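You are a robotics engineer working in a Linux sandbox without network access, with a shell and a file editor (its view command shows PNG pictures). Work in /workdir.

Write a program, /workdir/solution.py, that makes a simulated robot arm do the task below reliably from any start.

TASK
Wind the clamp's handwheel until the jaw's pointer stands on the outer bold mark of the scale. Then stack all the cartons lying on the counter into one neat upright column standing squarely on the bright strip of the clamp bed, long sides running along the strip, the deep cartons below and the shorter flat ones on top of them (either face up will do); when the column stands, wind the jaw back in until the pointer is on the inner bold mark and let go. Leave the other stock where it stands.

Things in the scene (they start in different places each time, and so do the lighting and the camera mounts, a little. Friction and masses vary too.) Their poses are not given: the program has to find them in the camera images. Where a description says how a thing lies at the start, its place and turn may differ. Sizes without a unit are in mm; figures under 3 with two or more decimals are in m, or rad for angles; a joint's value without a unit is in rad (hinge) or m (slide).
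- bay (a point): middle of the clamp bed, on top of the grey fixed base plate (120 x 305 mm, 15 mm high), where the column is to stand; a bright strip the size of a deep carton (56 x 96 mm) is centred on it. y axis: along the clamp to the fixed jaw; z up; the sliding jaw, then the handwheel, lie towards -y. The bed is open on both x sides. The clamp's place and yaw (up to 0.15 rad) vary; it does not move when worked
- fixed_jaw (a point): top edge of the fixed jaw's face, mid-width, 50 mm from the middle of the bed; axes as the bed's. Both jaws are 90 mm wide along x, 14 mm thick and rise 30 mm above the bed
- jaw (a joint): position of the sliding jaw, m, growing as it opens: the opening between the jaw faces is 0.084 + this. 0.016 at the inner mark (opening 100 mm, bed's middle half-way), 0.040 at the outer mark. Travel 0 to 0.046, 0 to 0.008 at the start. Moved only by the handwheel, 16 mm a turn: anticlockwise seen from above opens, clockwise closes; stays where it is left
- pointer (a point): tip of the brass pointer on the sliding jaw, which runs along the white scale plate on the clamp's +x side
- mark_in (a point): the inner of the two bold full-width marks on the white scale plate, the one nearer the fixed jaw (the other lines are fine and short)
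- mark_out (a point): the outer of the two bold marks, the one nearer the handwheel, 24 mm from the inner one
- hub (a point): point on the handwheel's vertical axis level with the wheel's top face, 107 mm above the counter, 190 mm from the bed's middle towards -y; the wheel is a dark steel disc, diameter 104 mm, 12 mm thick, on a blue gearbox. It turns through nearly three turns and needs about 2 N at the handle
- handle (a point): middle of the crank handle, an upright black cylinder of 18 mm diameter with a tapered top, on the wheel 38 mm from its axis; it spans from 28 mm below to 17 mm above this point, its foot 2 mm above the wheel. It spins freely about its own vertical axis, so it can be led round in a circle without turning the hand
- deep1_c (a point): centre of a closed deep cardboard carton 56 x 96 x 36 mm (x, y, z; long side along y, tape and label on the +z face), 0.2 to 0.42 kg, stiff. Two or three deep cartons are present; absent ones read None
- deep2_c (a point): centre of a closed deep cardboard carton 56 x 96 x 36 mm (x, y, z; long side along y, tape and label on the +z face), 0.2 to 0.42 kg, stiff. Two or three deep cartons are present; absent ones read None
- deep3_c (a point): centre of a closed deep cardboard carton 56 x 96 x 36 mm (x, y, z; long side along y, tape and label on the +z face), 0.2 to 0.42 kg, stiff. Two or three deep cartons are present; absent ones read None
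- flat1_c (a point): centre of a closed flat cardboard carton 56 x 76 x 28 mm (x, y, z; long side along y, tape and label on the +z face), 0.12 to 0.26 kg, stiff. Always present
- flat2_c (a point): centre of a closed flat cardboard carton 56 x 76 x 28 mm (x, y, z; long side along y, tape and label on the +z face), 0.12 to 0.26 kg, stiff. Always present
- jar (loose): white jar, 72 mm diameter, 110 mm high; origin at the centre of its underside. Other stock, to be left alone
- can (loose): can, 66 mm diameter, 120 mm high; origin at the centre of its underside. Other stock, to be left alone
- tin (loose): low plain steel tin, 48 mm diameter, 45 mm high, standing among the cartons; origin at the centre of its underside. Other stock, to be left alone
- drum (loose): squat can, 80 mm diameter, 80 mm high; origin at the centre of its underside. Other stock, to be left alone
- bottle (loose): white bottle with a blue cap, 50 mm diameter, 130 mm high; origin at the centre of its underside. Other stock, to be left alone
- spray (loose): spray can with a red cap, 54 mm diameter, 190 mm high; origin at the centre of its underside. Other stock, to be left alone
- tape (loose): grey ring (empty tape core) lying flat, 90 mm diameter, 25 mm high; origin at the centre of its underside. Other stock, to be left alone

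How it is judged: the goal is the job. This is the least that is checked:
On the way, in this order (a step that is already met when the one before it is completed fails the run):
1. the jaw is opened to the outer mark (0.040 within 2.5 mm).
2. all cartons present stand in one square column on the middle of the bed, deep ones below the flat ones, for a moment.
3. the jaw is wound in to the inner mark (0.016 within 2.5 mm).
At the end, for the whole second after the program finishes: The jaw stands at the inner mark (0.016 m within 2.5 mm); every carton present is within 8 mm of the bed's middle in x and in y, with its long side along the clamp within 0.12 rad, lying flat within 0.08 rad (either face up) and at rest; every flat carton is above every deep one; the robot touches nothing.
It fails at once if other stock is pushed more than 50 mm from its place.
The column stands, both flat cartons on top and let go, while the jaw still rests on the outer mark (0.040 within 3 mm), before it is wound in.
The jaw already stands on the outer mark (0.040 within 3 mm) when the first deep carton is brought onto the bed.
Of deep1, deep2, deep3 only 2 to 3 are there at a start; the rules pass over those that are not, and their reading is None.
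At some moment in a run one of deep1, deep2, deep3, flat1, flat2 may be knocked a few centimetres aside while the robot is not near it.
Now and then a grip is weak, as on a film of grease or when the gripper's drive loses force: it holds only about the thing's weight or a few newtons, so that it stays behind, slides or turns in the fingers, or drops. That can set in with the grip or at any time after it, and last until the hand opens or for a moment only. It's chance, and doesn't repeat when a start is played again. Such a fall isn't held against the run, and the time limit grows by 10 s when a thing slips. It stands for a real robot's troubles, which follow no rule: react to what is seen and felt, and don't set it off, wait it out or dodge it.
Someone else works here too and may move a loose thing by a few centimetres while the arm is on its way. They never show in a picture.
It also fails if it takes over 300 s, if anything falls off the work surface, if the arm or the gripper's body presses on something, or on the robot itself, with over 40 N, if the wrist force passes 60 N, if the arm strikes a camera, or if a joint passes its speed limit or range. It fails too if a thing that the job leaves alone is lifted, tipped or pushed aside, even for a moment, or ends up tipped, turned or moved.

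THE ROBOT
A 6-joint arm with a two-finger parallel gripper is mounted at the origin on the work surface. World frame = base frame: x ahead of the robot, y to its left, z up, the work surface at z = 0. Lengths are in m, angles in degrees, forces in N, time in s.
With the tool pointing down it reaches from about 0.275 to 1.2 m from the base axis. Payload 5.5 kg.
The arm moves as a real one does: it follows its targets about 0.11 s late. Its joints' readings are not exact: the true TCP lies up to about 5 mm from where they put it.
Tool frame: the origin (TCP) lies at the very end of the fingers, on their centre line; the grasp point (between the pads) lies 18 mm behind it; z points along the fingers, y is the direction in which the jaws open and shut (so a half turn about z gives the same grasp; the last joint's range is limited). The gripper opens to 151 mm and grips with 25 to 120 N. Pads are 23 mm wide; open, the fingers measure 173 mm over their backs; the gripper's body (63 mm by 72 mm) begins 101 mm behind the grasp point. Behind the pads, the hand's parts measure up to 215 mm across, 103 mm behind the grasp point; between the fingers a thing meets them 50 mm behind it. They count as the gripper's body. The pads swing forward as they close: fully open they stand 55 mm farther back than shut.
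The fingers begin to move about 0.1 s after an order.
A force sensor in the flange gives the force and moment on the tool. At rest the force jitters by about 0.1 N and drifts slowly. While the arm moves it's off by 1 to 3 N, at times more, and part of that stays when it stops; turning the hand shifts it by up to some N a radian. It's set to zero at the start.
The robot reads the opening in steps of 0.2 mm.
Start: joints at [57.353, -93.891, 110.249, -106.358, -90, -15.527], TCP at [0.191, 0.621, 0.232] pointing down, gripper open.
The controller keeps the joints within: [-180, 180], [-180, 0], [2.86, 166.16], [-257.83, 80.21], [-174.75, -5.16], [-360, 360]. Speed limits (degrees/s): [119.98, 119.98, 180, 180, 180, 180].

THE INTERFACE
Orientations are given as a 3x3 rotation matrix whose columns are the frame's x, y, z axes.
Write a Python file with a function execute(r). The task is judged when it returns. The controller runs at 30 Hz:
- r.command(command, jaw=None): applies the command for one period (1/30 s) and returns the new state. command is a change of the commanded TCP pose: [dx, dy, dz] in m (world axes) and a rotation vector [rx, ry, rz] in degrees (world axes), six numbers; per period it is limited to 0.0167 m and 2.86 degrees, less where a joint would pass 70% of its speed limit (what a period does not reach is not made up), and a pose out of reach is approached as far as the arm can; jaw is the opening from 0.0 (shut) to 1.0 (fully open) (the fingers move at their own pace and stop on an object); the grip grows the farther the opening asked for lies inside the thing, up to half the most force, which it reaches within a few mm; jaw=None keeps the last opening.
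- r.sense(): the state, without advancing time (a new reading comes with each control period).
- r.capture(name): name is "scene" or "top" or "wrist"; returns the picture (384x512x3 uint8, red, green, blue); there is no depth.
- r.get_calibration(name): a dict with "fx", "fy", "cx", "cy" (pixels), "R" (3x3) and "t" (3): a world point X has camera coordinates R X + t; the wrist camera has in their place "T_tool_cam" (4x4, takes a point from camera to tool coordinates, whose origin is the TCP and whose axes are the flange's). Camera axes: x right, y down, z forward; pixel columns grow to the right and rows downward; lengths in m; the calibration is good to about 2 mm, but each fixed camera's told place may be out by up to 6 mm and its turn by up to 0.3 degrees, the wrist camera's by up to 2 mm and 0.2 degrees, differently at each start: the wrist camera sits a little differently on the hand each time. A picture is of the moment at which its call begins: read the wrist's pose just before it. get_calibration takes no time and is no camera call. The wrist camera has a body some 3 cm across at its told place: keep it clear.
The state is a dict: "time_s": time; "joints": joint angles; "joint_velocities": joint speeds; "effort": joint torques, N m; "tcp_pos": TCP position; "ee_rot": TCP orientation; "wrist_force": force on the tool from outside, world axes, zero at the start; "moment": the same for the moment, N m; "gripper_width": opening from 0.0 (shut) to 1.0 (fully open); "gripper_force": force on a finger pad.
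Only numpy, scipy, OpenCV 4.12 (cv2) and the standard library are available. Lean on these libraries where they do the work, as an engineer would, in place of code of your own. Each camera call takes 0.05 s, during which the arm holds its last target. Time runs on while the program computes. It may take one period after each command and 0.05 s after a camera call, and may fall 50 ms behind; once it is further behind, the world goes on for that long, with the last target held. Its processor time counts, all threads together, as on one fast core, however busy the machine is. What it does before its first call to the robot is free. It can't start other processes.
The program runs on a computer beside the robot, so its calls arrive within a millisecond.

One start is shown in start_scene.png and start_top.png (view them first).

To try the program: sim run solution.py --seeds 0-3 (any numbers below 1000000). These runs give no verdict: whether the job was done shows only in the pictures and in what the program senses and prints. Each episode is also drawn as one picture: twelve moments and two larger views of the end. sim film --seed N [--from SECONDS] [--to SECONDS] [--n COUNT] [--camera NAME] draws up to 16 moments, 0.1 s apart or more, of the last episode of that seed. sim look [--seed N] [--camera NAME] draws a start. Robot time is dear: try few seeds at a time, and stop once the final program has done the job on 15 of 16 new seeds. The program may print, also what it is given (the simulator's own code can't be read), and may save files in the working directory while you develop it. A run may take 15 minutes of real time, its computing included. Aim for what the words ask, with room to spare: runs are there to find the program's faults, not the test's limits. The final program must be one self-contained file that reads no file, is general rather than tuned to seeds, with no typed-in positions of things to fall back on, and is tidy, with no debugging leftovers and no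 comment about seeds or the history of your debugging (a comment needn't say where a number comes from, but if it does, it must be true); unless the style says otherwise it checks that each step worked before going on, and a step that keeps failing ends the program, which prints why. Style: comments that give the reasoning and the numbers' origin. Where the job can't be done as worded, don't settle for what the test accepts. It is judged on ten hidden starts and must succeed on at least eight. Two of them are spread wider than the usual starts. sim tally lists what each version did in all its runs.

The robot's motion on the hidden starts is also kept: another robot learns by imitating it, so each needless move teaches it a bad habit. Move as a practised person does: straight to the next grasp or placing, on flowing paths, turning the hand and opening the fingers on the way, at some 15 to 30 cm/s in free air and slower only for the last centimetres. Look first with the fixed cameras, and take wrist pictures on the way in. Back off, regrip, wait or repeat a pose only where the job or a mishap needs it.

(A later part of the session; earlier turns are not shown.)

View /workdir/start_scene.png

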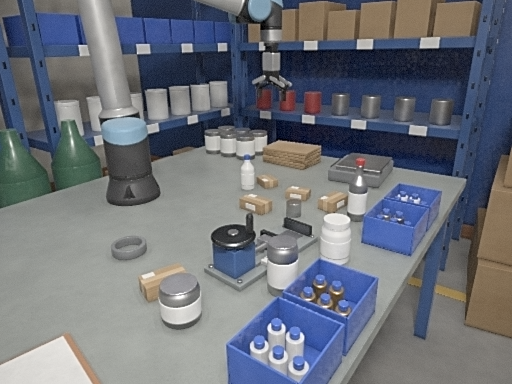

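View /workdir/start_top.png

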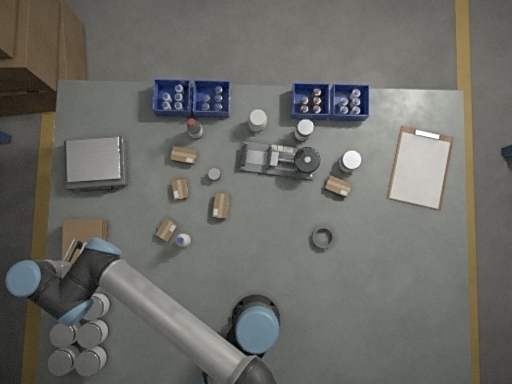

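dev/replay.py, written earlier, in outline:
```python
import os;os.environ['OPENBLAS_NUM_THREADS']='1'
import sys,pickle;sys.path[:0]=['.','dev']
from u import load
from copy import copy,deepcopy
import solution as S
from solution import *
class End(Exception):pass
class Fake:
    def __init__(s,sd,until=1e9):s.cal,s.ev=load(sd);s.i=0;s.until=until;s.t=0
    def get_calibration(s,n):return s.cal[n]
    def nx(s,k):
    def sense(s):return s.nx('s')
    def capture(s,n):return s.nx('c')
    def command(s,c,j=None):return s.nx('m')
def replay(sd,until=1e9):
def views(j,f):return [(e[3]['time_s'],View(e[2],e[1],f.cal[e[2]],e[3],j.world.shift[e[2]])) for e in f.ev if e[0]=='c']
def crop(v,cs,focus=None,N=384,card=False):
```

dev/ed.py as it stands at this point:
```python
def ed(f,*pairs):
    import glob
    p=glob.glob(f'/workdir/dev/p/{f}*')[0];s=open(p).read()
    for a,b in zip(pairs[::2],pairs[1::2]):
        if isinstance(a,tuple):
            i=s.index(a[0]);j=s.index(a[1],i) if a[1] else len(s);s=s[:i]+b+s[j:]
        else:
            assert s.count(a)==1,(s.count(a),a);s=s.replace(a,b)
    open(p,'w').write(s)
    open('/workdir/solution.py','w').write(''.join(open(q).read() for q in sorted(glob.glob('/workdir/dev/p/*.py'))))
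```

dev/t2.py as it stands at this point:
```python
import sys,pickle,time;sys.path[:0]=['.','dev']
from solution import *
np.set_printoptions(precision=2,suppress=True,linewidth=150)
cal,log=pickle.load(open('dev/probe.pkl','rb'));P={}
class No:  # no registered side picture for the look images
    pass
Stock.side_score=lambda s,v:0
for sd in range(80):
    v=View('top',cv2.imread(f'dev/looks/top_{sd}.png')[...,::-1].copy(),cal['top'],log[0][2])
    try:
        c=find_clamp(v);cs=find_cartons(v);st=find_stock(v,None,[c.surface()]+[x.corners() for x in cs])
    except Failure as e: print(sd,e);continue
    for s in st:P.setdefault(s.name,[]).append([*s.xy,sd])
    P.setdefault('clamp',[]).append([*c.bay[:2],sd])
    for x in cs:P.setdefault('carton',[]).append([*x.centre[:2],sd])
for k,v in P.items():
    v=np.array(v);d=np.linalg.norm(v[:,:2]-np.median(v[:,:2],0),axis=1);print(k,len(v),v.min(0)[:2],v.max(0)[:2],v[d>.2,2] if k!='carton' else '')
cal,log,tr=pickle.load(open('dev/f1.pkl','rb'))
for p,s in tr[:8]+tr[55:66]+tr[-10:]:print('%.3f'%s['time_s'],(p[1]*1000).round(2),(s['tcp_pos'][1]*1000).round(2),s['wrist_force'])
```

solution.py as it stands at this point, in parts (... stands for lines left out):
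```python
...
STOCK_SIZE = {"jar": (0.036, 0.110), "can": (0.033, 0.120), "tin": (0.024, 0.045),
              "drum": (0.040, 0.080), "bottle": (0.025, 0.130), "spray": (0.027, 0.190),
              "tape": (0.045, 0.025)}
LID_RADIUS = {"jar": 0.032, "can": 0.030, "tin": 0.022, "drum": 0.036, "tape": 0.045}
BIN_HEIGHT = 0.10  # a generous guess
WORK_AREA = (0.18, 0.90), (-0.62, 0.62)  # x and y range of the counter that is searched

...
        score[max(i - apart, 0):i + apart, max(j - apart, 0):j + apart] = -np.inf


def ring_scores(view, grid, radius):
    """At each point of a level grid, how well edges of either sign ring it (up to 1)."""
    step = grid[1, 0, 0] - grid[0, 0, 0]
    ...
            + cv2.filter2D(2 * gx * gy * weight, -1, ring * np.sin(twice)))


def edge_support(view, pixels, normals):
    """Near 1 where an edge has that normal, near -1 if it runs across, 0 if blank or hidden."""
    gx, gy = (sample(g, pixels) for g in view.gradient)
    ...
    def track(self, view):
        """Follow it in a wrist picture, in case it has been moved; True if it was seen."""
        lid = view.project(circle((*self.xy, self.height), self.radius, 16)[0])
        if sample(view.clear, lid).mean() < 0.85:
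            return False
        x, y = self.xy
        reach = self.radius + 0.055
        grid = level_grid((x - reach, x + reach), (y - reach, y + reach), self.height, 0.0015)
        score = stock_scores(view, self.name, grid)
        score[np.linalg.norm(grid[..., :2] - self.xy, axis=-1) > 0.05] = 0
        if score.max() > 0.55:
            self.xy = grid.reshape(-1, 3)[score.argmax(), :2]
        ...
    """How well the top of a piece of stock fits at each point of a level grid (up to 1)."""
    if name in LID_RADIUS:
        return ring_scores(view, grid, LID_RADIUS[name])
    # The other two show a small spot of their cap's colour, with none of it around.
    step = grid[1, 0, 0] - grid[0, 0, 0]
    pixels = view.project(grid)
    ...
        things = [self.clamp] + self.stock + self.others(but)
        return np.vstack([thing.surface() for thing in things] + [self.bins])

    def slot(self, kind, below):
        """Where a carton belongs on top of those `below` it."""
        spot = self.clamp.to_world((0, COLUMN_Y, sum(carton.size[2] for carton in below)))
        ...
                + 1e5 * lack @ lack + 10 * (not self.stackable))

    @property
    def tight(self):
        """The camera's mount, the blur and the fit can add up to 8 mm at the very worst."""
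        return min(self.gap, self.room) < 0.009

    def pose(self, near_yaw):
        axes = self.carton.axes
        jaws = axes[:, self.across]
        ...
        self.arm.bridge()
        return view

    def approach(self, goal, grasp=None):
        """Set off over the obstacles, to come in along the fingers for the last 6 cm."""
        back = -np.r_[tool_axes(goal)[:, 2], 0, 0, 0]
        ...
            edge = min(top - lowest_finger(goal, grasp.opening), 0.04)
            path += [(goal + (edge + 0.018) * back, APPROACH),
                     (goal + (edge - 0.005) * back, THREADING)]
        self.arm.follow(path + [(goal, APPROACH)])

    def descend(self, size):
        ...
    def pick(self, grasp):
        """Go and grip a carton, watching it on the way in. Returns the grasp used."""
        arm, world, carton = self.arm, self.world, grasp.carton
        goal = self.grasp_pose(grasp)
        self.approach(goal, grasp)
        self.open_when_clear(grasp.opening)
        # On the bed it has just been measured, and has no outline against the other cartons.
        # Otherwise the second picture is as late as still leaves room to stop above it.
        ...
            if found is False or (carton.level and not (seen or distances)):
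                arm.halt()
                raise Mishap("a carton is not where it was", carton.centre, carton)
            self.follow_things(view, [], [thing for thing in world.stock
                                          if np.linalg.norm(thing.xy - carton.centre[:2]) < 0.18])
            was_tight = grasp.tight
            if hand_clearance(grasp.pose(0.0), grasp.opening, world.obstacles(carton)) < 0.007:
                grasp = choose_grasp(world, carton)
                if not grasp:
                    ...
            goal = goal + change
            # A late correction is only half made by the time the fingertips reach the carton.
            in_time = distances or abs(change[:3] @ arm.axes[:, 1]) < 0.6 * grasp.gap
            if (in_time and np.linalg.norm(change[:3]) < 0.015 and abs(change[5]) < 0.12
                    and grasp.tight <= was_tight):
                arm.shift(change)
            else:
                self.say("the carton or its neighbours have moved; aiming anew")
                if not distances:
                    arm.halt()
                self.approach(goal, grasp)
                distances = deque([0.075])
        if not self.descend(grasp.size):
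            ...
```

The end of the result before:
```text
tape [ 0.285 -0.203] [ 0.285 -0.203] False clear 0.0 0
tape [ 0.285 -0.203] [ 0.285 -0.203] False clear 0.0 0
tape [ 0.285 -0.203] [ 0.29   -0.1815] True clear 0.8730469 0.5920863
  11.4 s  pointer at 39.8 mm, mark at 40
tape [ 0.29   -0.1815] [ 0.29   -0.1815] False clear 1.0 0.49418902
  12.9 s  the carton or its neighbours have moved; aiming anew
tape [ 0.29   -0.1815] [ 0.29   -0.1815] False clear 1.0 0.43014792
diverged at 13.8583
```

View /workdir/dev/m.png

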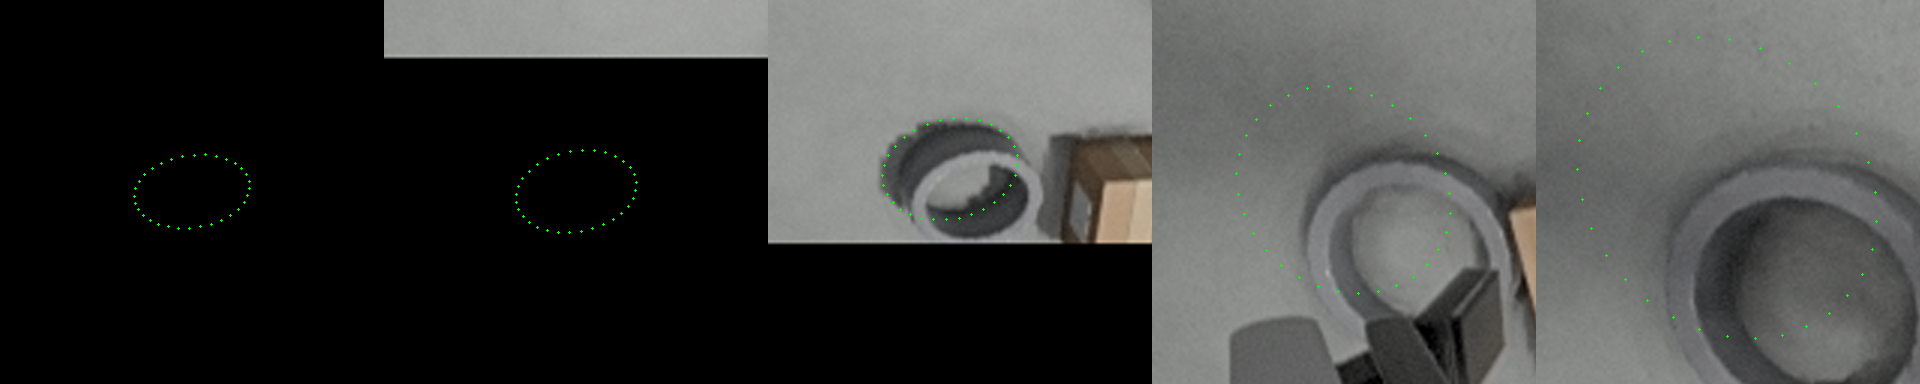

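```bash
cd /workdir; cat > dev/t16.py <<'E'
import sys;sys.path.insert(0,'dev')
from replay import *
R=[]
for sd in (2,5,6,7,8,9,10,11,12,13,14,15,16,17,18,19,102):
    f=Fake(sd);w=World(f);V=[];last=[None,None]
    for e in f.ev:
        if e[0]=='m':last=[last[1],e[1]]
        if e[0]=='c' and e[2]=='wrist':
            st=dict(e[3]);sh=.012/(st['time_s']-last[0]['time_s'])
            for k in('tcp_pos','ee_rot'):st[k]=(1-sh)*np.array(st[k])+sh*np.array(last[0][k])
            if st['gripper_force']<5:V.append(View('wrist',e[1],f.cal['wrist'],st))
    for s in w.stock:
        rows=[]
        for v in V:
            lid=v.project(circle((*s.xy,s.height),s.radius,16)[0]);cl=sample(v.clear,lid).mean()
            if cl<.5:continue
            x,y=s.xy;reach=s.radius+.055;g=level_grid((x-reach,x+reach),(y-reach,y+reach),s.height,.0015)
            sc=stock_scores(v,s.name,g);sc[np.linalg.norm(g[...,:2]-s.xy,axis=-1)>.05]=0
            d=v.origin-(*s.xy,s.height);rows.append([*g.reshape(-1,3)[sc.argmax(),:2],sc.max(),cl,d[2]/np.linalg.norm(d),np.linalg.norm(d)])
            if s.name=='tape' and rows[-1][4]>.9 and cl==1 and len(sys.argv)>1:print([round(float(ring_scores(v,g,r).flat[sc.argmax()]),2) for r in np.arange(.033,.0471,.001)])
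        if len(rows)<3:continue
        r=np.array(rows);good=r[np.argsort(-r[:,2]-r[:,4])[:7]];t=np.median(good[:,:2],0)
        R+=[(s.name,sd,np.linalg.norm(q[:2]-t)*1e3,*q[2:],np.linalg.norm(t-s.xy)*1e3) for q in r]
pickle.dump(R,open('dev/R.pkl','wb'))
for n in STOCK_SIZE:
    A=np.array([r[1:] for r in R if r[0]==n]);print(n,'top err',np.unique(A[:,6].round())[-4:])
    for lo,hi in((0,.6),(.6,.75),(.75,.87),(.87,1)):
        s='  cos %.2f'%lo
        for a,b in((0,.25),(.25,.35),(.35,.45),(.45,.55),(.55,1)):
            e=A[(A[:,4]>lo)&(A[:,4]<=hi)&(A[:,2]>a)&(A[:,2]<=b),1];s+=' | >%.2f n%3d >4:%2d >8:%2d'%(a,len(e),(e>4).sum(),(e>8).sum())
        print(s)
E
python3 dev/t16.py 1 | tail -50
```

```text
Traceback (most recent call last):
  File "/workdir/dev/t16.py", line 9, in <module>
    st=dict(e[3]);sh=.012/(st['time_s']-last[0]['time_s'])
                                        ~~~~~~~^^^^^^^^^^
TypeError: 'NoneType' object is not subscriptable
```

```bash
cd /workdir; sed -i "s/and e\[2\]=='wrist':/and e[2]=='wrist' and last[0]:/" dev/t16.py; python3 dev/t16.py 1 | tail -50
```

```text
[0.73, 0.82, 0.86, 0.8, 0.62, 0.36, 0.15, 0.09, 0.17, 0.36, 0.55, 0.63, 0.55, 0.42, 0.36]
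[0.46, 0.52, 0.58, 0.61, 0.6, 0.57, 0.52, 0.46, 0.41, 0.44, 0.52, 0.58, 0.59, 0.55, 0.48]
[0.52, 0.51, 0.49, 0.46, 0.45, 0.45, 0.47, 0.49, 0.52, 0.56, 0.62, 0.65, 0.64, 0.58, 0.48]
[0.48, 0.49, 0.5, 0.48, 0.45, 0.43, 0.43, 0.45, 0.48, 0.53, 0.56, 0.55, 0.47, 0.36, 0.24]
[0.39, 0.34, 0.32, 0.32, 0.33, 0.34, 0.36, 0.38, 0.4, 0.43, 0.47, 0.5, 0.52, 0.52, 0.48]
jar top err [10. 12. 13. 14.]
  cos 0.00 | >0.00 n  0 >4: 0 >8: 0 | >0.25 n  0 >4: 0 >8: 0 | >0.35 n  1 >4: 1 >8: 0 | >0.45 n  0 >4: 0 >8: 0 | >0.55 n  3 >4: 0 >8: 0
  cos 0.60 | >0.00 n  0 >4: 0 >8: 0 | >0.25 n  0 >4: 0 >8: 0 | >0.35 n  2 >4: 1 >8: 0 | >0.45 n  0 >4: 0 >8: 0 | >0.55 n  7 >4: 5 >8: 1
  cos 0.75 | >0.00 n  0 >4: 0 >8: 0 | >0.25 n  3 >4: 0 >8: 0 | >0.35 n  6 >4: 2 >8: 1 | >0.45 n  6 >4: 1 >8: 1 | >0.55 n 21 >4: 3 >8: 0
  cos 0.87 | >0.00 n  0 >4: 0 >8: 0 | >0.25 n  5 >4: 4 >8: 3 | >0.35 n  1 >4: 1 >8: 1 | >0.45 n  1 >4: 0 >8: 0 | >0.55 n 18 >4: 1 >8: 0
can top err [11. 12. 15. 18.]
  cos 0.00 | >0.00 n  0 >4: 0 >8: 0 | >0.25 n  0 >4: 0 >8: 0 | >0.35 n  1 >4: 1 >8: 1 | >0.45 n  2 >4: 2 >8: 2 | >0.55 n  3 >4: 0 >8: 0
  cos 0.60 | >0.00 n  0 >4: 0 >8: 0 | >0.25 n  3 >4: 2 >8: 1 | >0.35 n  7 >4: 4 >8: 2 | >0.45 n  3 >4: 1 >8: 1 | >0.55 n  6 >4: 1 >8: 0
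  cos 0.75 | >0.00 n  0 >4: 0 >8: 0 | >0.25 n  0 >4: 0 >8: 0 | >0.35 n  3 >4: 0 >8: 0 | >0.45 n  2 >4: 0 >8: 0 | >0.55 n 13 >4: 1 >8: 0
  cos 0.87 | >0.00 n  1 >4: 0 >8: 0 | >0.25 n  3 >4: 1 >8: 1 | >0.35 n  1 >4: 0 >8: 0 | >0.45 n  3 >4: 0 >8: 0 | >0.55 n 14 >4: 2 >8: 0
tin top err [ 9. 10. 11. 12.]
  cos 0.00 | >0.00 n  0 >4: 0 >8: 0 | >0.25 n  0 >4: 0 >8: 0 | >0.35 n  1 >4: 1 >8: 1 | >0.45 n  1 >4: 0 >8: 0 | >0.55 n  1 >4: 0 >8: 0
  cos 0.60 | >0.00 n  1 >4: 1 >8: 0 | >0.25 n  1 >4: 1 >8: 1 | >0.35 n  4 >4: 3 >8: 3 | >0.45 n  8 >4: 3 >8: 3 | >0.55 n 10 >4: 4 >8: 2
  cos 0.75 | >0.00 n  1 >4: 1 >8: 1 | >0.25 n  6 >4: 5 >8: 4 | >0.35 n 10 >4: 5 >8: 4 | >0.45 n 14 >4: 7 >8: 2 | >0.55 n 21 >4: 2 >8: 0
  cos 0.87 | >0.00 n  0 >4: 0 >8: 0 | >0.25 n  4 >4: 4 >8: 2 | >0.35 n 21 >4:10 >8: 2 | >0.45 n 19 >4: 7 >8: 3 | >0.55 n 69 >4:17 >8: 1
drum top err [ 8. 10. 11. 13.]
  cos 0.00 | >0.00 n  1 >4: 1 >8: 1 | >0.25 n  0 >4: 0 >8: 0 | >0.35 n  0 >4: 0 >8: 0 | >0.45 n  3 >4: 3 >8: 3 | >0.55 n  0 >4: 0 >8: 0
  cos 0.60 | >0.00 n  0 >4: 0 >8: 0 | >0.25 n  0 >4: 0 >8: 0 | >0.35 n  5 >4: 4 >8: 4 | >0.45 n  8 >4: 6 >8: 4 | >0.55 n  5 >4: 3 >8: 1
  cos 0.75 | >0.00 n  0 >4: 0 >8: 0 | >0.25 n  1 >4: 0 >8: 0 | >0.35 n  5 >4: 2 >8: 2 | >0.45 n  4 >4: 1 >8: 0 | >0.55 n 17 >4: 1 >8: 1
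  cos 0.87 | >0.00 n  0 >4: 0 >8: 0 | >0.25 n  0 >4: 0 >8: 0 | >0.35 n  2 >4: 0 >8: 0 | >0.45 n  3 >4: 0 >8: 0 | >0.55 n 32 >4: 2 >8: 2
bottle top err [ 8.  9. 10. 11.]
  cos 0.00 | >0.00 n  0 >4: 0 >8: 0 | >0.25 n  0 >4: 0 >8: 0 | >0.35 n  0 >4: 0 >8: 0 | >0.45 n  0 >4: 0 >8: 0 | >0.55 n 12 >4:10 >8: 8
  cos 0.60 | >0.00 n  0 >4: 0 >8: 0 | >0.25 n  0 >4: 0 >8: 0 | >0.35 n  0 >4: 0 >8: 0 | >0.45 n  0 >4: 0 >8: 0 | >0.55 n 18 >4:13 >8: 4
  cos 0.75 | >0.00 n  0 >4: 0 >8: 0 | >0.25 n  0 >4: 0 >8: 0 | >0.35 n  0 >4: 0 >8: 0 | >0.45 n  0 >4: 0 >8: 0 | >0.55 n 32 >4:11 >8: 2
  cos 0.87 | >0.00 n  0 >4: 0 >8: 0 | >0.25 n  0 >4: 0 >8: 0 | >0.35 n  0 >4: 0 >8: 0 | >0.45 n  1 >4: 1 >8: 0 | >0.55 n 26 >4: 4 >8: 0
spray top err [ 9. 15. 17.]
  cos 0.00 | >0.00 n  0 >4: 0 >8: 0 | >0.25 n  0 >4: 0 >8: 0 | >0.35 n  0 >4: 0 >8: 0 | >0.45 n  0 >4: 0 >8: 0 | >0.55 n  1 >4: 0 >8: 0
  cos 0.60 | >0.00 n  0 >4: 0 >8: 0 | >0.25 n  0 >4: 0 >8: 0 | >0.35 n  0 >4: 0 >8: 0 | >0.45 n  0 >4: 0 >8: 0 | >0.55 n  4 >4: 0 >8: 0
  cos 0.75 | >0.00 n  0 >4: 0 >8: 0 | >0.25 n  0 >4: 0 >8: 0 | >0.35 n  0 >4: 0 >8: 0 | >0.45 n  0 >4: 0 >8: 0 | >0.55 n  4 >4: 1 >8: 0
  cos 0.87 | >0.00 n  0 >4: 0 >8: 0 | >0.25 n  0 >4: 0 >8: 0 | >0.35 n  0 >4: 0 >8: 0 | >0.45 n  0 >4: 0 >8: 0 | >0.55 n  2 >4: 0 >8: 0
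tape top err [18. 20. 21. 23.]
  cos 0.00 | >0.00 n  1 >4: 1 >8: 1 | >0.25 n  2 >4: 2 >8: 2 | >0.35 n  2 >4: 2 >8: 1 | >0.45 n 11 >4:10 >8: 9 | >0.55 n  9 >4: 8 >8: 7
  cos 0.60 | >0.00 n  1 >4: 1 >8: 1 | >0.25 n  2 >4: 2 >8: 2 | >0.35 n  8 >4: 8 >8: 7 | >0.45 n  9 >4: 9 >8: 5 | >0.55 n 20 >4:13 >8: 7
  cos 0.75 | >0.00 n  0 >4: 0 >8: 0 | >0.25 n  2 >4: 1 >8: 0 | >0.35 n 11 >4: 4 >8: 3 | >0.45 n 12 >4: 7 >8: 5 | >0.55 n 28 >4:16 >8: 7
  cos 0.87 | >0.00 n  0 >4: 0 >8: 0 | >0.25 n  0 >4: 0 >8: 0 | >0.35 n  2 >4: 1 >8: 1 | >0.45 n  9 >4: 5 >8: 3 | >0.55 n  8 >4: 5 >8: 4
```

```bash
cd /workdir; cat > dev/t17.py <<'E'
import sys;sys.path.insert(0,'dev')
from replay import *
D=[]
for sd in (2,5,6,7,8,9,10,11,12,13,14,15,16,17,18,19,102):
    f=Fake(sd);w=World(f);V=[];last=[None,None];tags=[]
    for e in f.ev:
        if e[0]=='m':last=[last[1],e[1]];tags=e[4]
        if e[0]=='c' and e[2]=='wrist' and last[0]:
            st=dict(e[3]);sh=.012/(st['time_s']-last[0]['time_s'])
            for k in('tcp_pos','ee_rot'):st[k]=(1-sh)*np.array(st[k])+sh*np.array(last[0][k])
            if st['gripper_force']<5:V.append(('wrist',e[1],f.cal['wrist'],st))
    D.append((sd,[(s.name,s.xy) for s in w.stock],V))
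pickle.dump(D,open('/tmp/D.pkl','wb'))
O=[]
for name in('tin','tape'):
  o=[]
  for sd,st,V in D:
    s=Stock(name,dict(st)[name]);c=[]
    for a in V:
        v=View(*a);lid=v.project(circle((*s.xy,s.height),s.radius,16)[0]);d=v.origin-(*s.xy,s.height)
        if sample(v.clear,lid).mean()>.7 and unit(d)[2]>.75:c.append((np.linalg.norm(d),v,lid))
    if not c:continue
    _,v,lid=min(c,key=lambda x:x[0]);m=lid.mean(0);k=130/np.ptp(lid,axis=0).max();im=cv2.warpAffine(v.image[...,::-1],np.array([[k,0,120-k*m[0]],[0,k,120-k*m[1]]]),(240,240),flags=2)
    for q in lid:cv2.circle(im,tuple(((q-m)*k+120).astype(int).tolist()),1,(0,0,255),-1)
    if s.track(v):
      for q in v.project(circle((*s.xy,s.height),s.radius,16)[0]):cv2.circle(im,tuple(((q-m)*k+120).astype(int).tolist()),1,(0,255,0),-1)
    o.append(im)
  O+=o[:16]+[im*0]*(16-len(o))
sheet(O,8)
E
python3 dev/t17.py
```

View /workdir/dev/m.png

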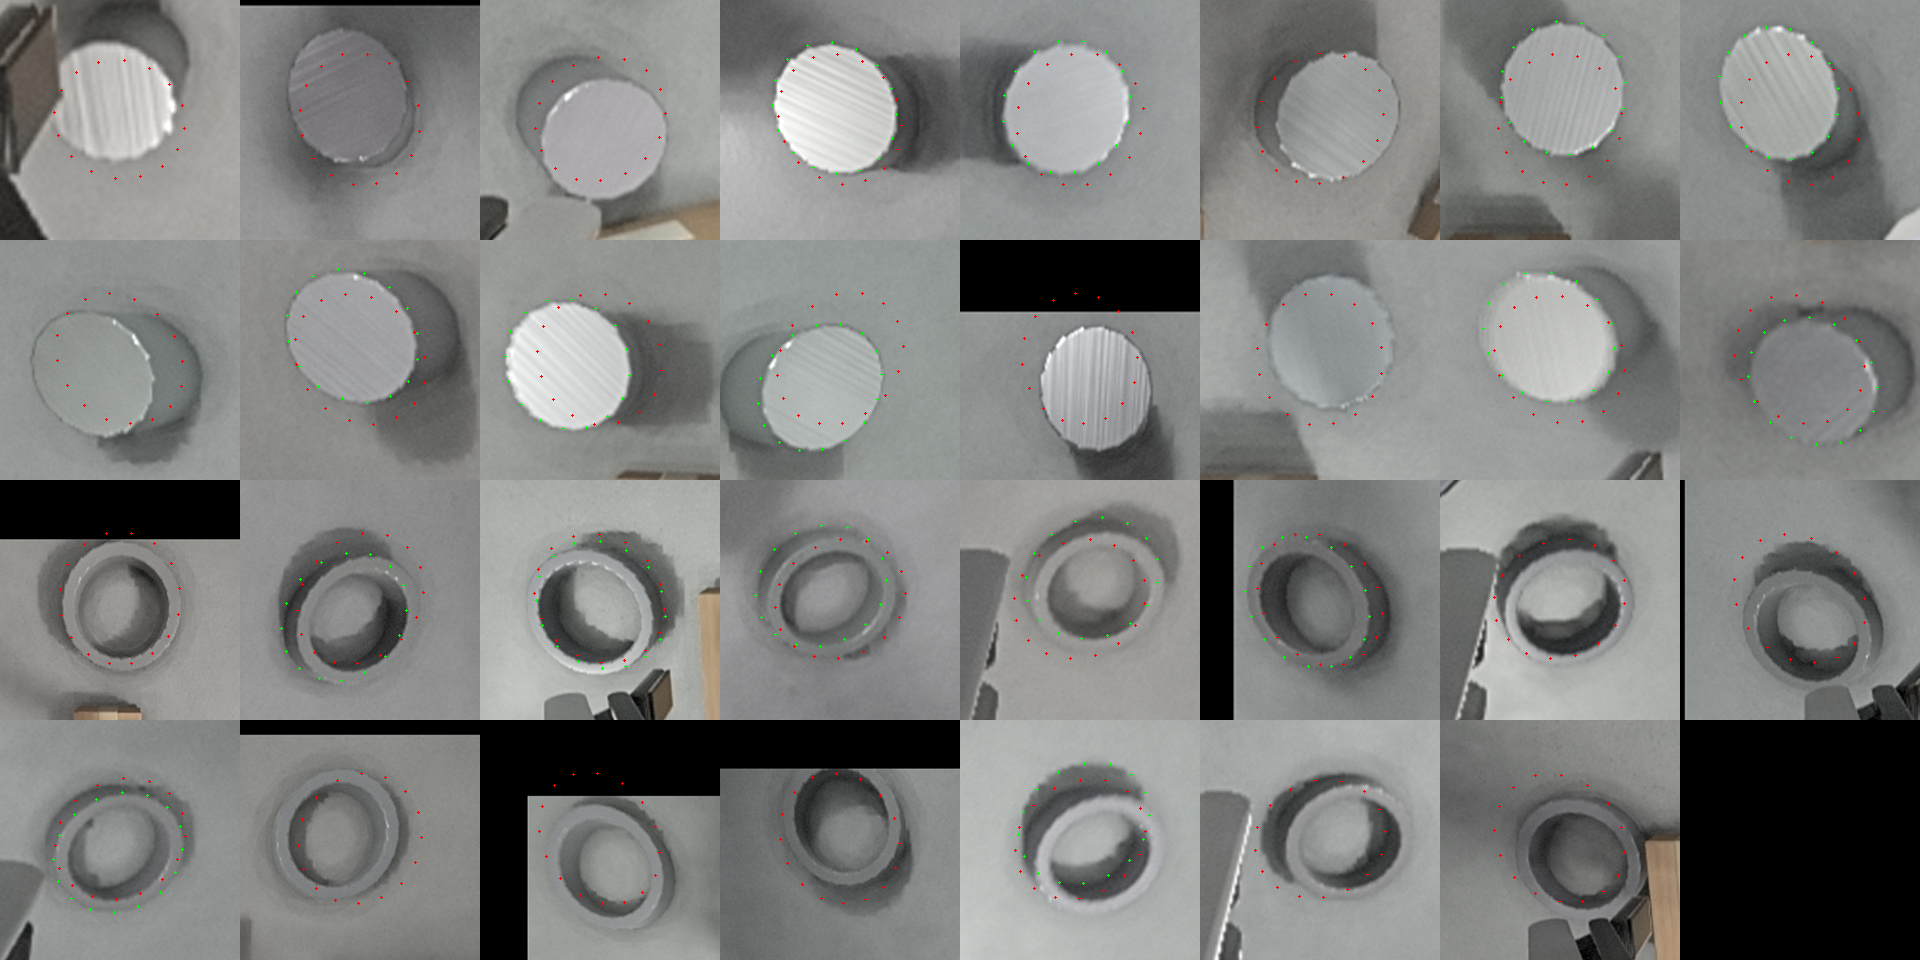

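```bash
cd /workdir; cat > dev/t18.py <<'E'
import sys;sys.path.insert(0,'dev')
from replay import *
D=pickle.load(open('/tmp/D.pkl','rb'))
def rs(view,grid,radius,sign,noise):
    step = grid[1, 0, 0] - grid[0, 0, 0]
    pixels = view.project(grid)
    light = cv2.GaussianBlur(sample(view.light, pixels), (0, 0), 0.7)
    gx, gy = np.gradient(light * float(view.pixel_size(grid[0, 0] / 2 + grid[-1, -1] / 2) / step))
    cl=sample(view.clear, pixels);n=gx ** 2 + gy ** 2 + noise ** 2
    half = int(radius / step) + 3
    dx, dy = np.mgrid[-half:half + 1, -half:half + 1] * step
    ring = np.exp(-0.5 * ((np.hypot(dx, dy) - radius) / (0.7 * step)) ** 2)
    ring, a = ring / ring.sum(), np.arctan2(dy, dx)
    if sign:w=sign*cl/np.sqrt(n);return cv2.filter2D(gx*w,-1,ring*np.cos(a))+cv2.filter2D(gy*w,-1,ring*np.sin(a))
    return (cv2.filter2D((gx ** 2 - gy ** 2) * cl/n, -1, ring * np.cos(2*a))+ cv2.filter2D(2 * gx * gy * cl/n, -1, ring * np.sin(2*a)))
M=[('tin',[(r,0)],n) for r in(.022,.023,.024) for n in(.025,.012)]+[('tin',[(.0235,-1)],.012),('tin',[(.0235,-1),(.0235,0),(.0235,0)],.012)]+[('tape',[(a,1),(b,-1)],n) for a,b in((.035,.044),(.036,.045)) for n in(.025,.012)]+[('tape',[(.035,1),(.0445,-1),(.035,0),(.0445,0)],.012)]
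M+=[(k,[(r,0)],.012) for k,rr in(('jar',(.031,.032,.034)),('can',(.029,.030,.032)),('drum',(.035,.036,.038))) for r in rr]
VV=[(sd,st,[View(*a) for a in V]) for sd,st,V in D]
for name,m,noise in M:
  R=[]
  for sd,st,V in VV:
    s=Stock(name,dict(st)[name]);rows=[]
    for v in V:
        lid=v.project(circle((*s.xy,s.height),s.radius,16)[0]);cl=sample(v.clear,lid).mean();d=v.origin-(*s.xy,s.height)
        if cl<.6 or unit(d)[2]<.7:continue
        x,y=s.xy;reach=s.radius+.055;g=level_grid((x-reach,x+reach),(y-reach,y+reach),s.height,.0015)
        sc=np.mean([rs(v,g,r,sg,noise) for r,sg in m],0);sc[np.linalg.norm(g[...,:2]-s.xy,axis=-1)>.05]=0
        rows.append([*g.reshape(-1,3)[sc.argmax(),:2],sc.max()])
    if len(rows)<3:continue
    r=np.array(rows);t=np.median(r[:,:2],0);R+=[(np.linalg.norm(q[:2]-t)*1e3,q[2]) for q in r]
  A=np.array(R);s='%-60s'%f'{name} {m} {noise}'+'med %.1f'%np.median(A[:,0])
  for a,b in((0,.35),(.35,.45),(.45,.55),(.55,1)):
    e=A[(A[:,1]>a)&(A[:,1]<=b),0];s+=' | >%.2f n%3d >4:%2d >8:%2d'%(a,len(e),(e>4).sum(),(e>8).sum())
  print(s)
E
python3 dev/t18.py
```

```text
tin [(0.022, 0)] 0.025                                      med 3.0 | >0.00 n  9 >4: 7 >8: 6 | >0.35 n 26 >4:10 >8: 4 | >0.45 n 35 >4:12 >8: 6 | >0.55 n 97 >4:17 >8: 1
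tin [(0.022, 0)] 0.012                                      med 3.0 | >0.00 n  3 >4: 3 >8: 2 | >0.35 n  5 >4: 3 >8: 2 | >0.45 n 25 >4: 9 >8: 6 | >0.55 n134 >4:29 >8: 3
tin [(0.023, 0)] 0.025                                      med 2.3 | >0.00 n  6 >4: 4 >8: 2 | >0.35 n 17 >4: 5 >8: 3 | >0.45 n 29 >4: 7 >8: 3 | >0.55 n115 >4:20 >8: 0
tin [(0.023, 0)] 0.012                                      med 2.3 | >0.00 n  2 >4: 2 >8: 2 | >0.35 n  4 >4: 2 >8: 1 | >0.45 n 15 >4: 5 >8: 3 | >0.55 n146 >4:27 >8: 2
tin [(0.024, 0)] 0.025                                      med 2.3 | >0.00 n  7 >4: 4 >8: 2 | >0.35 n 18 >4: 6 >8: 4 | >0.45 n 38 >4: 7 >8: 2 | >0.55 n104 >4:23 >8: 0
tin [(0.024, 0)] 0.012                                      med 2.4 | >0.00 n  2 >4: 2 >8: 2 | >0.35 n  8 >4: 5 >8: 2 | >0.45 n 10 >4: 3 >8: 3 | >0.55 n147 >4:32 >8: 2
tin [(0.0235, -1)] 0.012                                    med 2.4 | >0.00 n 10 >4: 6 >8: 6 | >0.35 n  9 >4: 7 >8: 5 | >0.45 n 11 >4: 2 >8: 2 | >0.55 n137 >4:29 >8: 0
tin [(0.0235, -1), (0.0235, 0), (0.0235, 0)] 0.012          med 2.1 | >0.00 n  5 >4: 4 >8: 4 | >0.35 n 13 >4: 3 >8: 1 | >0.45 n 15 >4: 2 >8: 0 | >0.55 n134 >4:24 >8: 0
tape [(0.035, 1), (0.044, -1)] 0.025                        med 2.1 | >0.00 n  3 >4: 0 >8: 0 | >0.35 n 10 >4: 0 >8: 0 | >0.45 n 17 >4: 2 >8: 0 | >0.55 n 40 >4: 4 >8: 0
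tape [(0.035, 1), (0.044, -1)] 0.012                        med 1.7 | >0.00 n  2 >4: 0 >8: 0 | >0.35 n  9 >4: 0 >8: 0 | >0.45 n 11 >4: 1 >8: 0 | >0.55 n 48 >4: 5 >8: 0
tape [(0.036, 1), (0.045, -1)] 0.025                        med 1.6 | >0.00 n  8 >4: 0 >8: 0 | >0.35 n 13 >4: 3 >8: 0 | >0.45 n 16 >4: 2 >8: 0 | >0.55 n 33 >4: 3 >8: 0
tape [(0.036, 1), (0.045, -1)] 0.012                        med 2.1 | >0.00 n  6 >4: 0 >8: 0 | >0.35 n 10 >4: 1 >8: 0 | >0.45 n 16 >4: 2 >8: 1 | >0.55 n 38 >4: 3 >8: 0
tape [(0.035, 1), (0.0445, -1), (0.035, 0), (0.0445, 0)] 0.012med 1.8 | >0.00 n  3 >4: 0 >8: 0 | >0.35 n  3 >4: 1 >8: 0 | >0.45 n 20 >4: 4 >8: 0 | >0.55 n 44 >4: 4 >8: 0
jar [(0.031, 0)] 0.012                                      med 0.7 | >0.00 n  0 >4: 0 >8: 0 | >0.35 n  0 >4: 0 >8: 0 | >0.45 n  3 >4: 0 >8: 0 | >0.55 n 38 >4: 6 >8: 2
jar [(0.032, 0)] 0.012                                      med 0.8 | >0.00 n  0 >4: 0 >8: 0 | >0.35 n  0 >4: 0 >8: 0 | >0.45 n  4 >4: 0 >8: 0 | >0.55 n 37 >4: 6 >8: 2
jar [(0.034, 0)] 0.012                                      med 2.1 | >0.00 n  1 >4: 1 >8: 1 | >0.35 n  6 >4: 0 >8: 0 | >0.45 n 10 >4: 5 >8: 3 | >0.55 n 24 >4: 6 >8: 1
can [(0.029, 0)] 0.012                                      med 1.5 | >0.00 n  0 >4: 0 >8: 0 | >0.35 n  2 >4: 1 >8: 0 | >0.45 n  4 >4: 0 >8: 0 | >0.55 n 27 >4: 4 >8: 0
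can [(0.03, 0)] 0.012                                       med 1.5 | >0.00 n  0 >4: 0 >8: 0 | >0.35 n  2 >4: 0 >8: 0 | >0.45 n  4 >4: 1 >8: 0 | >0.55 n 27 >4: 1 >8: 0
can [(0.032, 0)] 0.012                                      med 1.7 | >0.00 n  1 >4: 1 >8: 0 | >0.35 n  4 >4: 2 >8: 0 | >0.45 n  7 >4: 3 >8: 0 | >0.55 n 21 >4: 4 >8: 0
drum [(0.035, 0)] 0.012                                     med 1.5 | >0.00 n  0 >4: 0 >8: 0 | >0.35 n  2 >4: 0 >8: 0 | >0.45 n  3 >4: 2 >8: 1 | >0.55 n 44 >4: 0 >8: 0
drum [(0.036, 0)] 0.012                                     med 1.5 | >0.00 n  0 >4: 0 >8: 0 | >0.35 n  1 >4: 1 >8: 1 | >0.45 n  4 >4: 2 >8: 2 | >0.55 n 44 >4: 2 >8: 0
drum [(0.038, 0)] 0.012                                     med 1.5 | >0.00 n  0 >4: 0 >8: 0 | >0.35 n  0 >4: 0 >8: 0 | >0.45 n 11 >4: 3 >8: 2 | >0.55 n 38 >4: 5 >8: 2
```

```bash
cd /workdir/dev; python3 - <<'E'
from ed import ed
ed('20',('def ring_scores','def edge_support'),'''def ring_scores(view, grid, radius, brighter=0):
    """At each point of a level grid, how well edges ring it (up to 1).

    `brighter` is 1 if the inside should be the brighter side, -1 if the outside, 0 if either.
    """
    step = grid[1, 0, 0] - grid[0, 0, 0]
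    pixels = view.project(grid)
    light = cv2.GaussianBlur(sample(view.light, pixels), (0, 0), 0.7)
    gx, gy = np.gradient(light * float(view.pixel_size(grid[0, 0] / 2 + grid[-1, -1] / 2) / step))
    noise = EDGE_NOISE / (2 if view.name == "wrist" else 1)  # motion spreads its edges out
    scale = sample(view.clear, pixels) / np.sqrt(gx ** 2 + gy ** 2 + noise ** 2)
    gx, gy = gx * scale, gy * scale
    half = int(radius / step) + 3
    dx, dy = np.mgrid[-half:half + 1, -half:half + 1] * step
    ring = np.exp(-0.5 * ((np.hypot(dx, dy) - radius) / (0.7 * step)) ** 2)

    def along(x, y, angle):
        return (cv2.filter2D(x, -1, ring * np.cos(angle))
                + cv2.filter2D(y, -1, ring * np.sin(angle))) / ring.sum()

    outward = np.arctan2(dy, dx)
    either = along(gx ** 2 - gy ** 2, 2 * gx * gy, 2 * outward)  # doubling the angle drops the sign
    return (either - brighter * along(gx, gy, outward)) / 2 if brighter else either


''')
ed('10','"tin": 0.022, "drum": 0.036, "tape": 0.045}\n','"tin": 0.023, "drum": 0.036, "tape": 0.044}\nTAPE_BORE = 0.035  # inner radius, measured\n')
ed('40','''        if sample(view.clear, lid).mean() < 0.85:
            return False
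''','''        steep = unit(view.origin - (*self.xy, self.height))[2] > 0.7  # else small errors grow large
        if not steep or sample(view.clear, lid).mean() < 0.6:
            return False
''',('''        score[np.linalg.norm(grid''','''    # The other two show'''),'''        # It is seldom moved, so a place further off than the top camera's error must fit better.
        distance = np.linalg.norm(grid[..., :2] - self.xy, axis=-1)
        score = score - np.interp(distance, (0.012, 0.020, 0.048, 0.052), (0.35, 0.47, 0.47, 1))
        if score.max() > 0:
            self.xy = grid.reshape(-1, 3)[score.argmax(), :2]
        return score.max() > 0


def stock_scores(view, name, grid):
    """How well the top of a piece of stock fits at each point of a level grid (up to 1)."""
    if name == "tape":  # its top is a bright band between shaded walls
        return (ring_scores(view, grid, LID_RADIUS[name], 1)
                + ring_scores(view, grid, TAPE_BORE, -1)) / 2
    if name in LID_RADIUS:  # seen from close by, the tin's lid is brighter than its wall
        return ring_scores(view, grid, LID_RADIUS[name], name == "tin" and view.name == "wrist")
''')
ed('60',('''    @property
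    def tight(self)''','''    def pose(self, near_yaw)'''),'',
'''    def slot(self''','''    def tight_edges(self, grasp, margin):
        """Heights of the top edges that the fingers pass closely on their way in to a grasp."""
        pose, carton = grasp.pose(0.0), grasp.carton
        # The camera's mount, the blur and the fit can add up to 8 mm at the very worst.
        heights = [carton.corners()[:, 2].max()] if grasp.gap < 0.009 else []
        for thing in [self.clamp] + self.stock + self.others(carton):
            points = thing.surface()
            points = points[np.linalg.norm((points - pose[:3])[:, :2], axis=1) < grasp.opening]
            if len(points) and hand_clearance(pose, grasp.opening, points) < margin:
                heights.append(points[:, 2].max())
        return np.array(heights)

    def slot(self''')
ed('70',('    def approach(self, goal, grasp','        self.arm.follow(path + '),'''    def approach(self, goal, edges=(), opening=0.0):
        """Set off over the obstacles, to come in along the fingers for the last 6 cm.

        The fingertips, at that opening, pass the heights in `edges` slowly.
        """
        back = -np.r_[tool_axes(goal)[:, 2], 0, 0, 0]
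        path = self.arm.arch(goal + 0.06 * back, self.world.obstacles())
        if len(edges):
            ahead = np.clip(edges - lowest_finger(goal, opening), 0.006, 0.05)
            path += [(goal + (ahead.max() + 0.009) * back, APPROACH),
                     (goal + (ahead.min() - 0.006) * back, THREADING)]
''','''        goal = self.grasp_pose(grasp)
        self.approach(goal, grasp)
''','''        goal, edges = self.grasp_pose(grasp), world.tight_edges(grasp, 0.014)
        self.approach(goal, edges, grasp.opening)
''',('''            self.follow_things(view, [], [thing for''','''            if hand_clearance(grasp.pose(0.0)'''),'''            xy = carton.centre[:2]
            self.follow_things(
                view, [c for c in world.others(carton)
                       if np.linalg.norm(c.centre[:2] - xy) < 0.17 and not world.on_bed(c)],
                [thing for thing in world.stock if np.linalg.norm(thing.xy - xy) < 0.17])
''','''            if (in_time and np.linalg.norm(change[:3]) < 0.015 and abs(change[5]) < 0.12
                    and grasp.tight <= was_tight):
''','''            foreseen = all(abs(edges - edge).min(initial=1) < 0.004
                           for edge in world.tight_edges(grasp, 0.009))
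            if in_time and foreseen and move_size(change) < 0.015 and abs(change[5]) < 0.12:
''','''                self.say("the carton or its neighbours have moved; aiming anew")
''','''                self.say("the carton or its neighbours are not quite where they were; aiming anew")
''','''                self.approach(goal, grasp)
''','''                edges = world.tight_edges(grasp, 0.014)
                self.approach(goal, edges, grasp.opening)
''')
E
cd ..; python3 dev/t2.py | head -9; python3 dev/t16.py | grep -A4 '^tin\|^tape'; python3 dev/t17.py;awk 'length>100' solution.py
```

View /workdir/dev/m.png

```text
bottle 80 [0.23 0.19] [0.5  0.45] []
spray 80 [0.68 0.2 ] [0.78 0.37] []
jar 80 [ 0.71 -0.19] [0.87 0.09] [60.]
can 80 [ 0.69 -0.23] [0.89 0.02] [41.]
tin 80 [ 0.31 -0.28] [0.7  0.42] [10. 17. 76.]
drum 80 [ 0.29 -0.51] [ 0.74 -0.26] [11. 72.]
tape 80 [ 0.22 -0.46] [0.63 0.56] [11. 17. 72.]
clamp 80 [ 0.43 -0.16] [0.68 0.11] []
carton 363 [ 0.33 -0.51] [0.73 0.49] 
tin top err [ 9. 10. 11. 14.]
  cos 0.00 | >0.00 n  0 >4: 0 >8: 0 | >0.25 n  0 >4: 0 >8: 0 | >0.35 n  1 >4: 0 >8: 0 | >0.45 n  1 >4: 0 >8: 0 | >0.55 n  1 >4: 0 >8: 0
  cos 0.60 | >0.00 n  0 >4: 0 >8: 0 | >0.25 n  7 >4: 4 >8: 2 | >0.35 n  2 >4: 2 >8: 2 | >0.45 n  4 >4: 1 >8: 1 | >0.55 n 11 >4: 2 >8: 0
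  cos 0.75 | >0.00 n  0 >4: 0 >8: 0 | >0.25 n  5 >4: 4 >8: 4 | >0.35 n  8 >4: 2 >8: 2 | >0.45 n  8 >4: 0 >8: 0 | >0.55 n 31 >4: 6 >8: 0
  cos 0.87 | >0.00 n  1 >4: 1 >8: 1 | >0.25 n  1 >4: 0 >8: 0 | >0.35 n  2 >4: 2 >8: 2 | >0.45 n 12 >4: 3 >8: 0 | >0.55 n 97 >4:22 >8: 3
--
tape top err [10. 11. 13. 14.]
  cos 0.00 | >0.00 n  4 >4: 3 >8: 0 | >0.25 n  4 >4: 3 >8: 0 | >0.35 n  2 >4: 2 >8: 0 | >0.45 n 10 >4: 4 >8: 1 | >0.55 n  5 >4: 2 >8: 0
  cos 0.60 | >0.00 n  1 >4: 0 >8: 0 | >0.25 n  6 >4: 0 >8: 0 | >0.35 n  3 >4: 0 >8: 0 | >0.45 n 14 >4: 7 >8: 0 | >0.55 n 14 >4: 3 >8: 0
  cos 0.75 | >0.00 n  0 >4: 0 >8: 0 | >0.25 n  5 >4: 0 >8: 0 | >0.35 n  9 >4: 0 >8: 0 | >0.45 n 12 >4: 2 >8: 0 | >0.55 n 26 >4: 6 >8: 1
  cos 0.87 | >0.00 n  0 >4: 0 >8: 0 | >0.25 n  0 >4: 0 >8: 0 | >0.35 n  1 >4: 0 >8: 0 | >0.45 n  3 >4: 0 >8: 0 | >0.55 n 16 >4: 3 >8: 0
        if max(deep, flat) > 0.73 and seen > 0.7:  # cartons score over 0.8, the clipboard under 0.65
```

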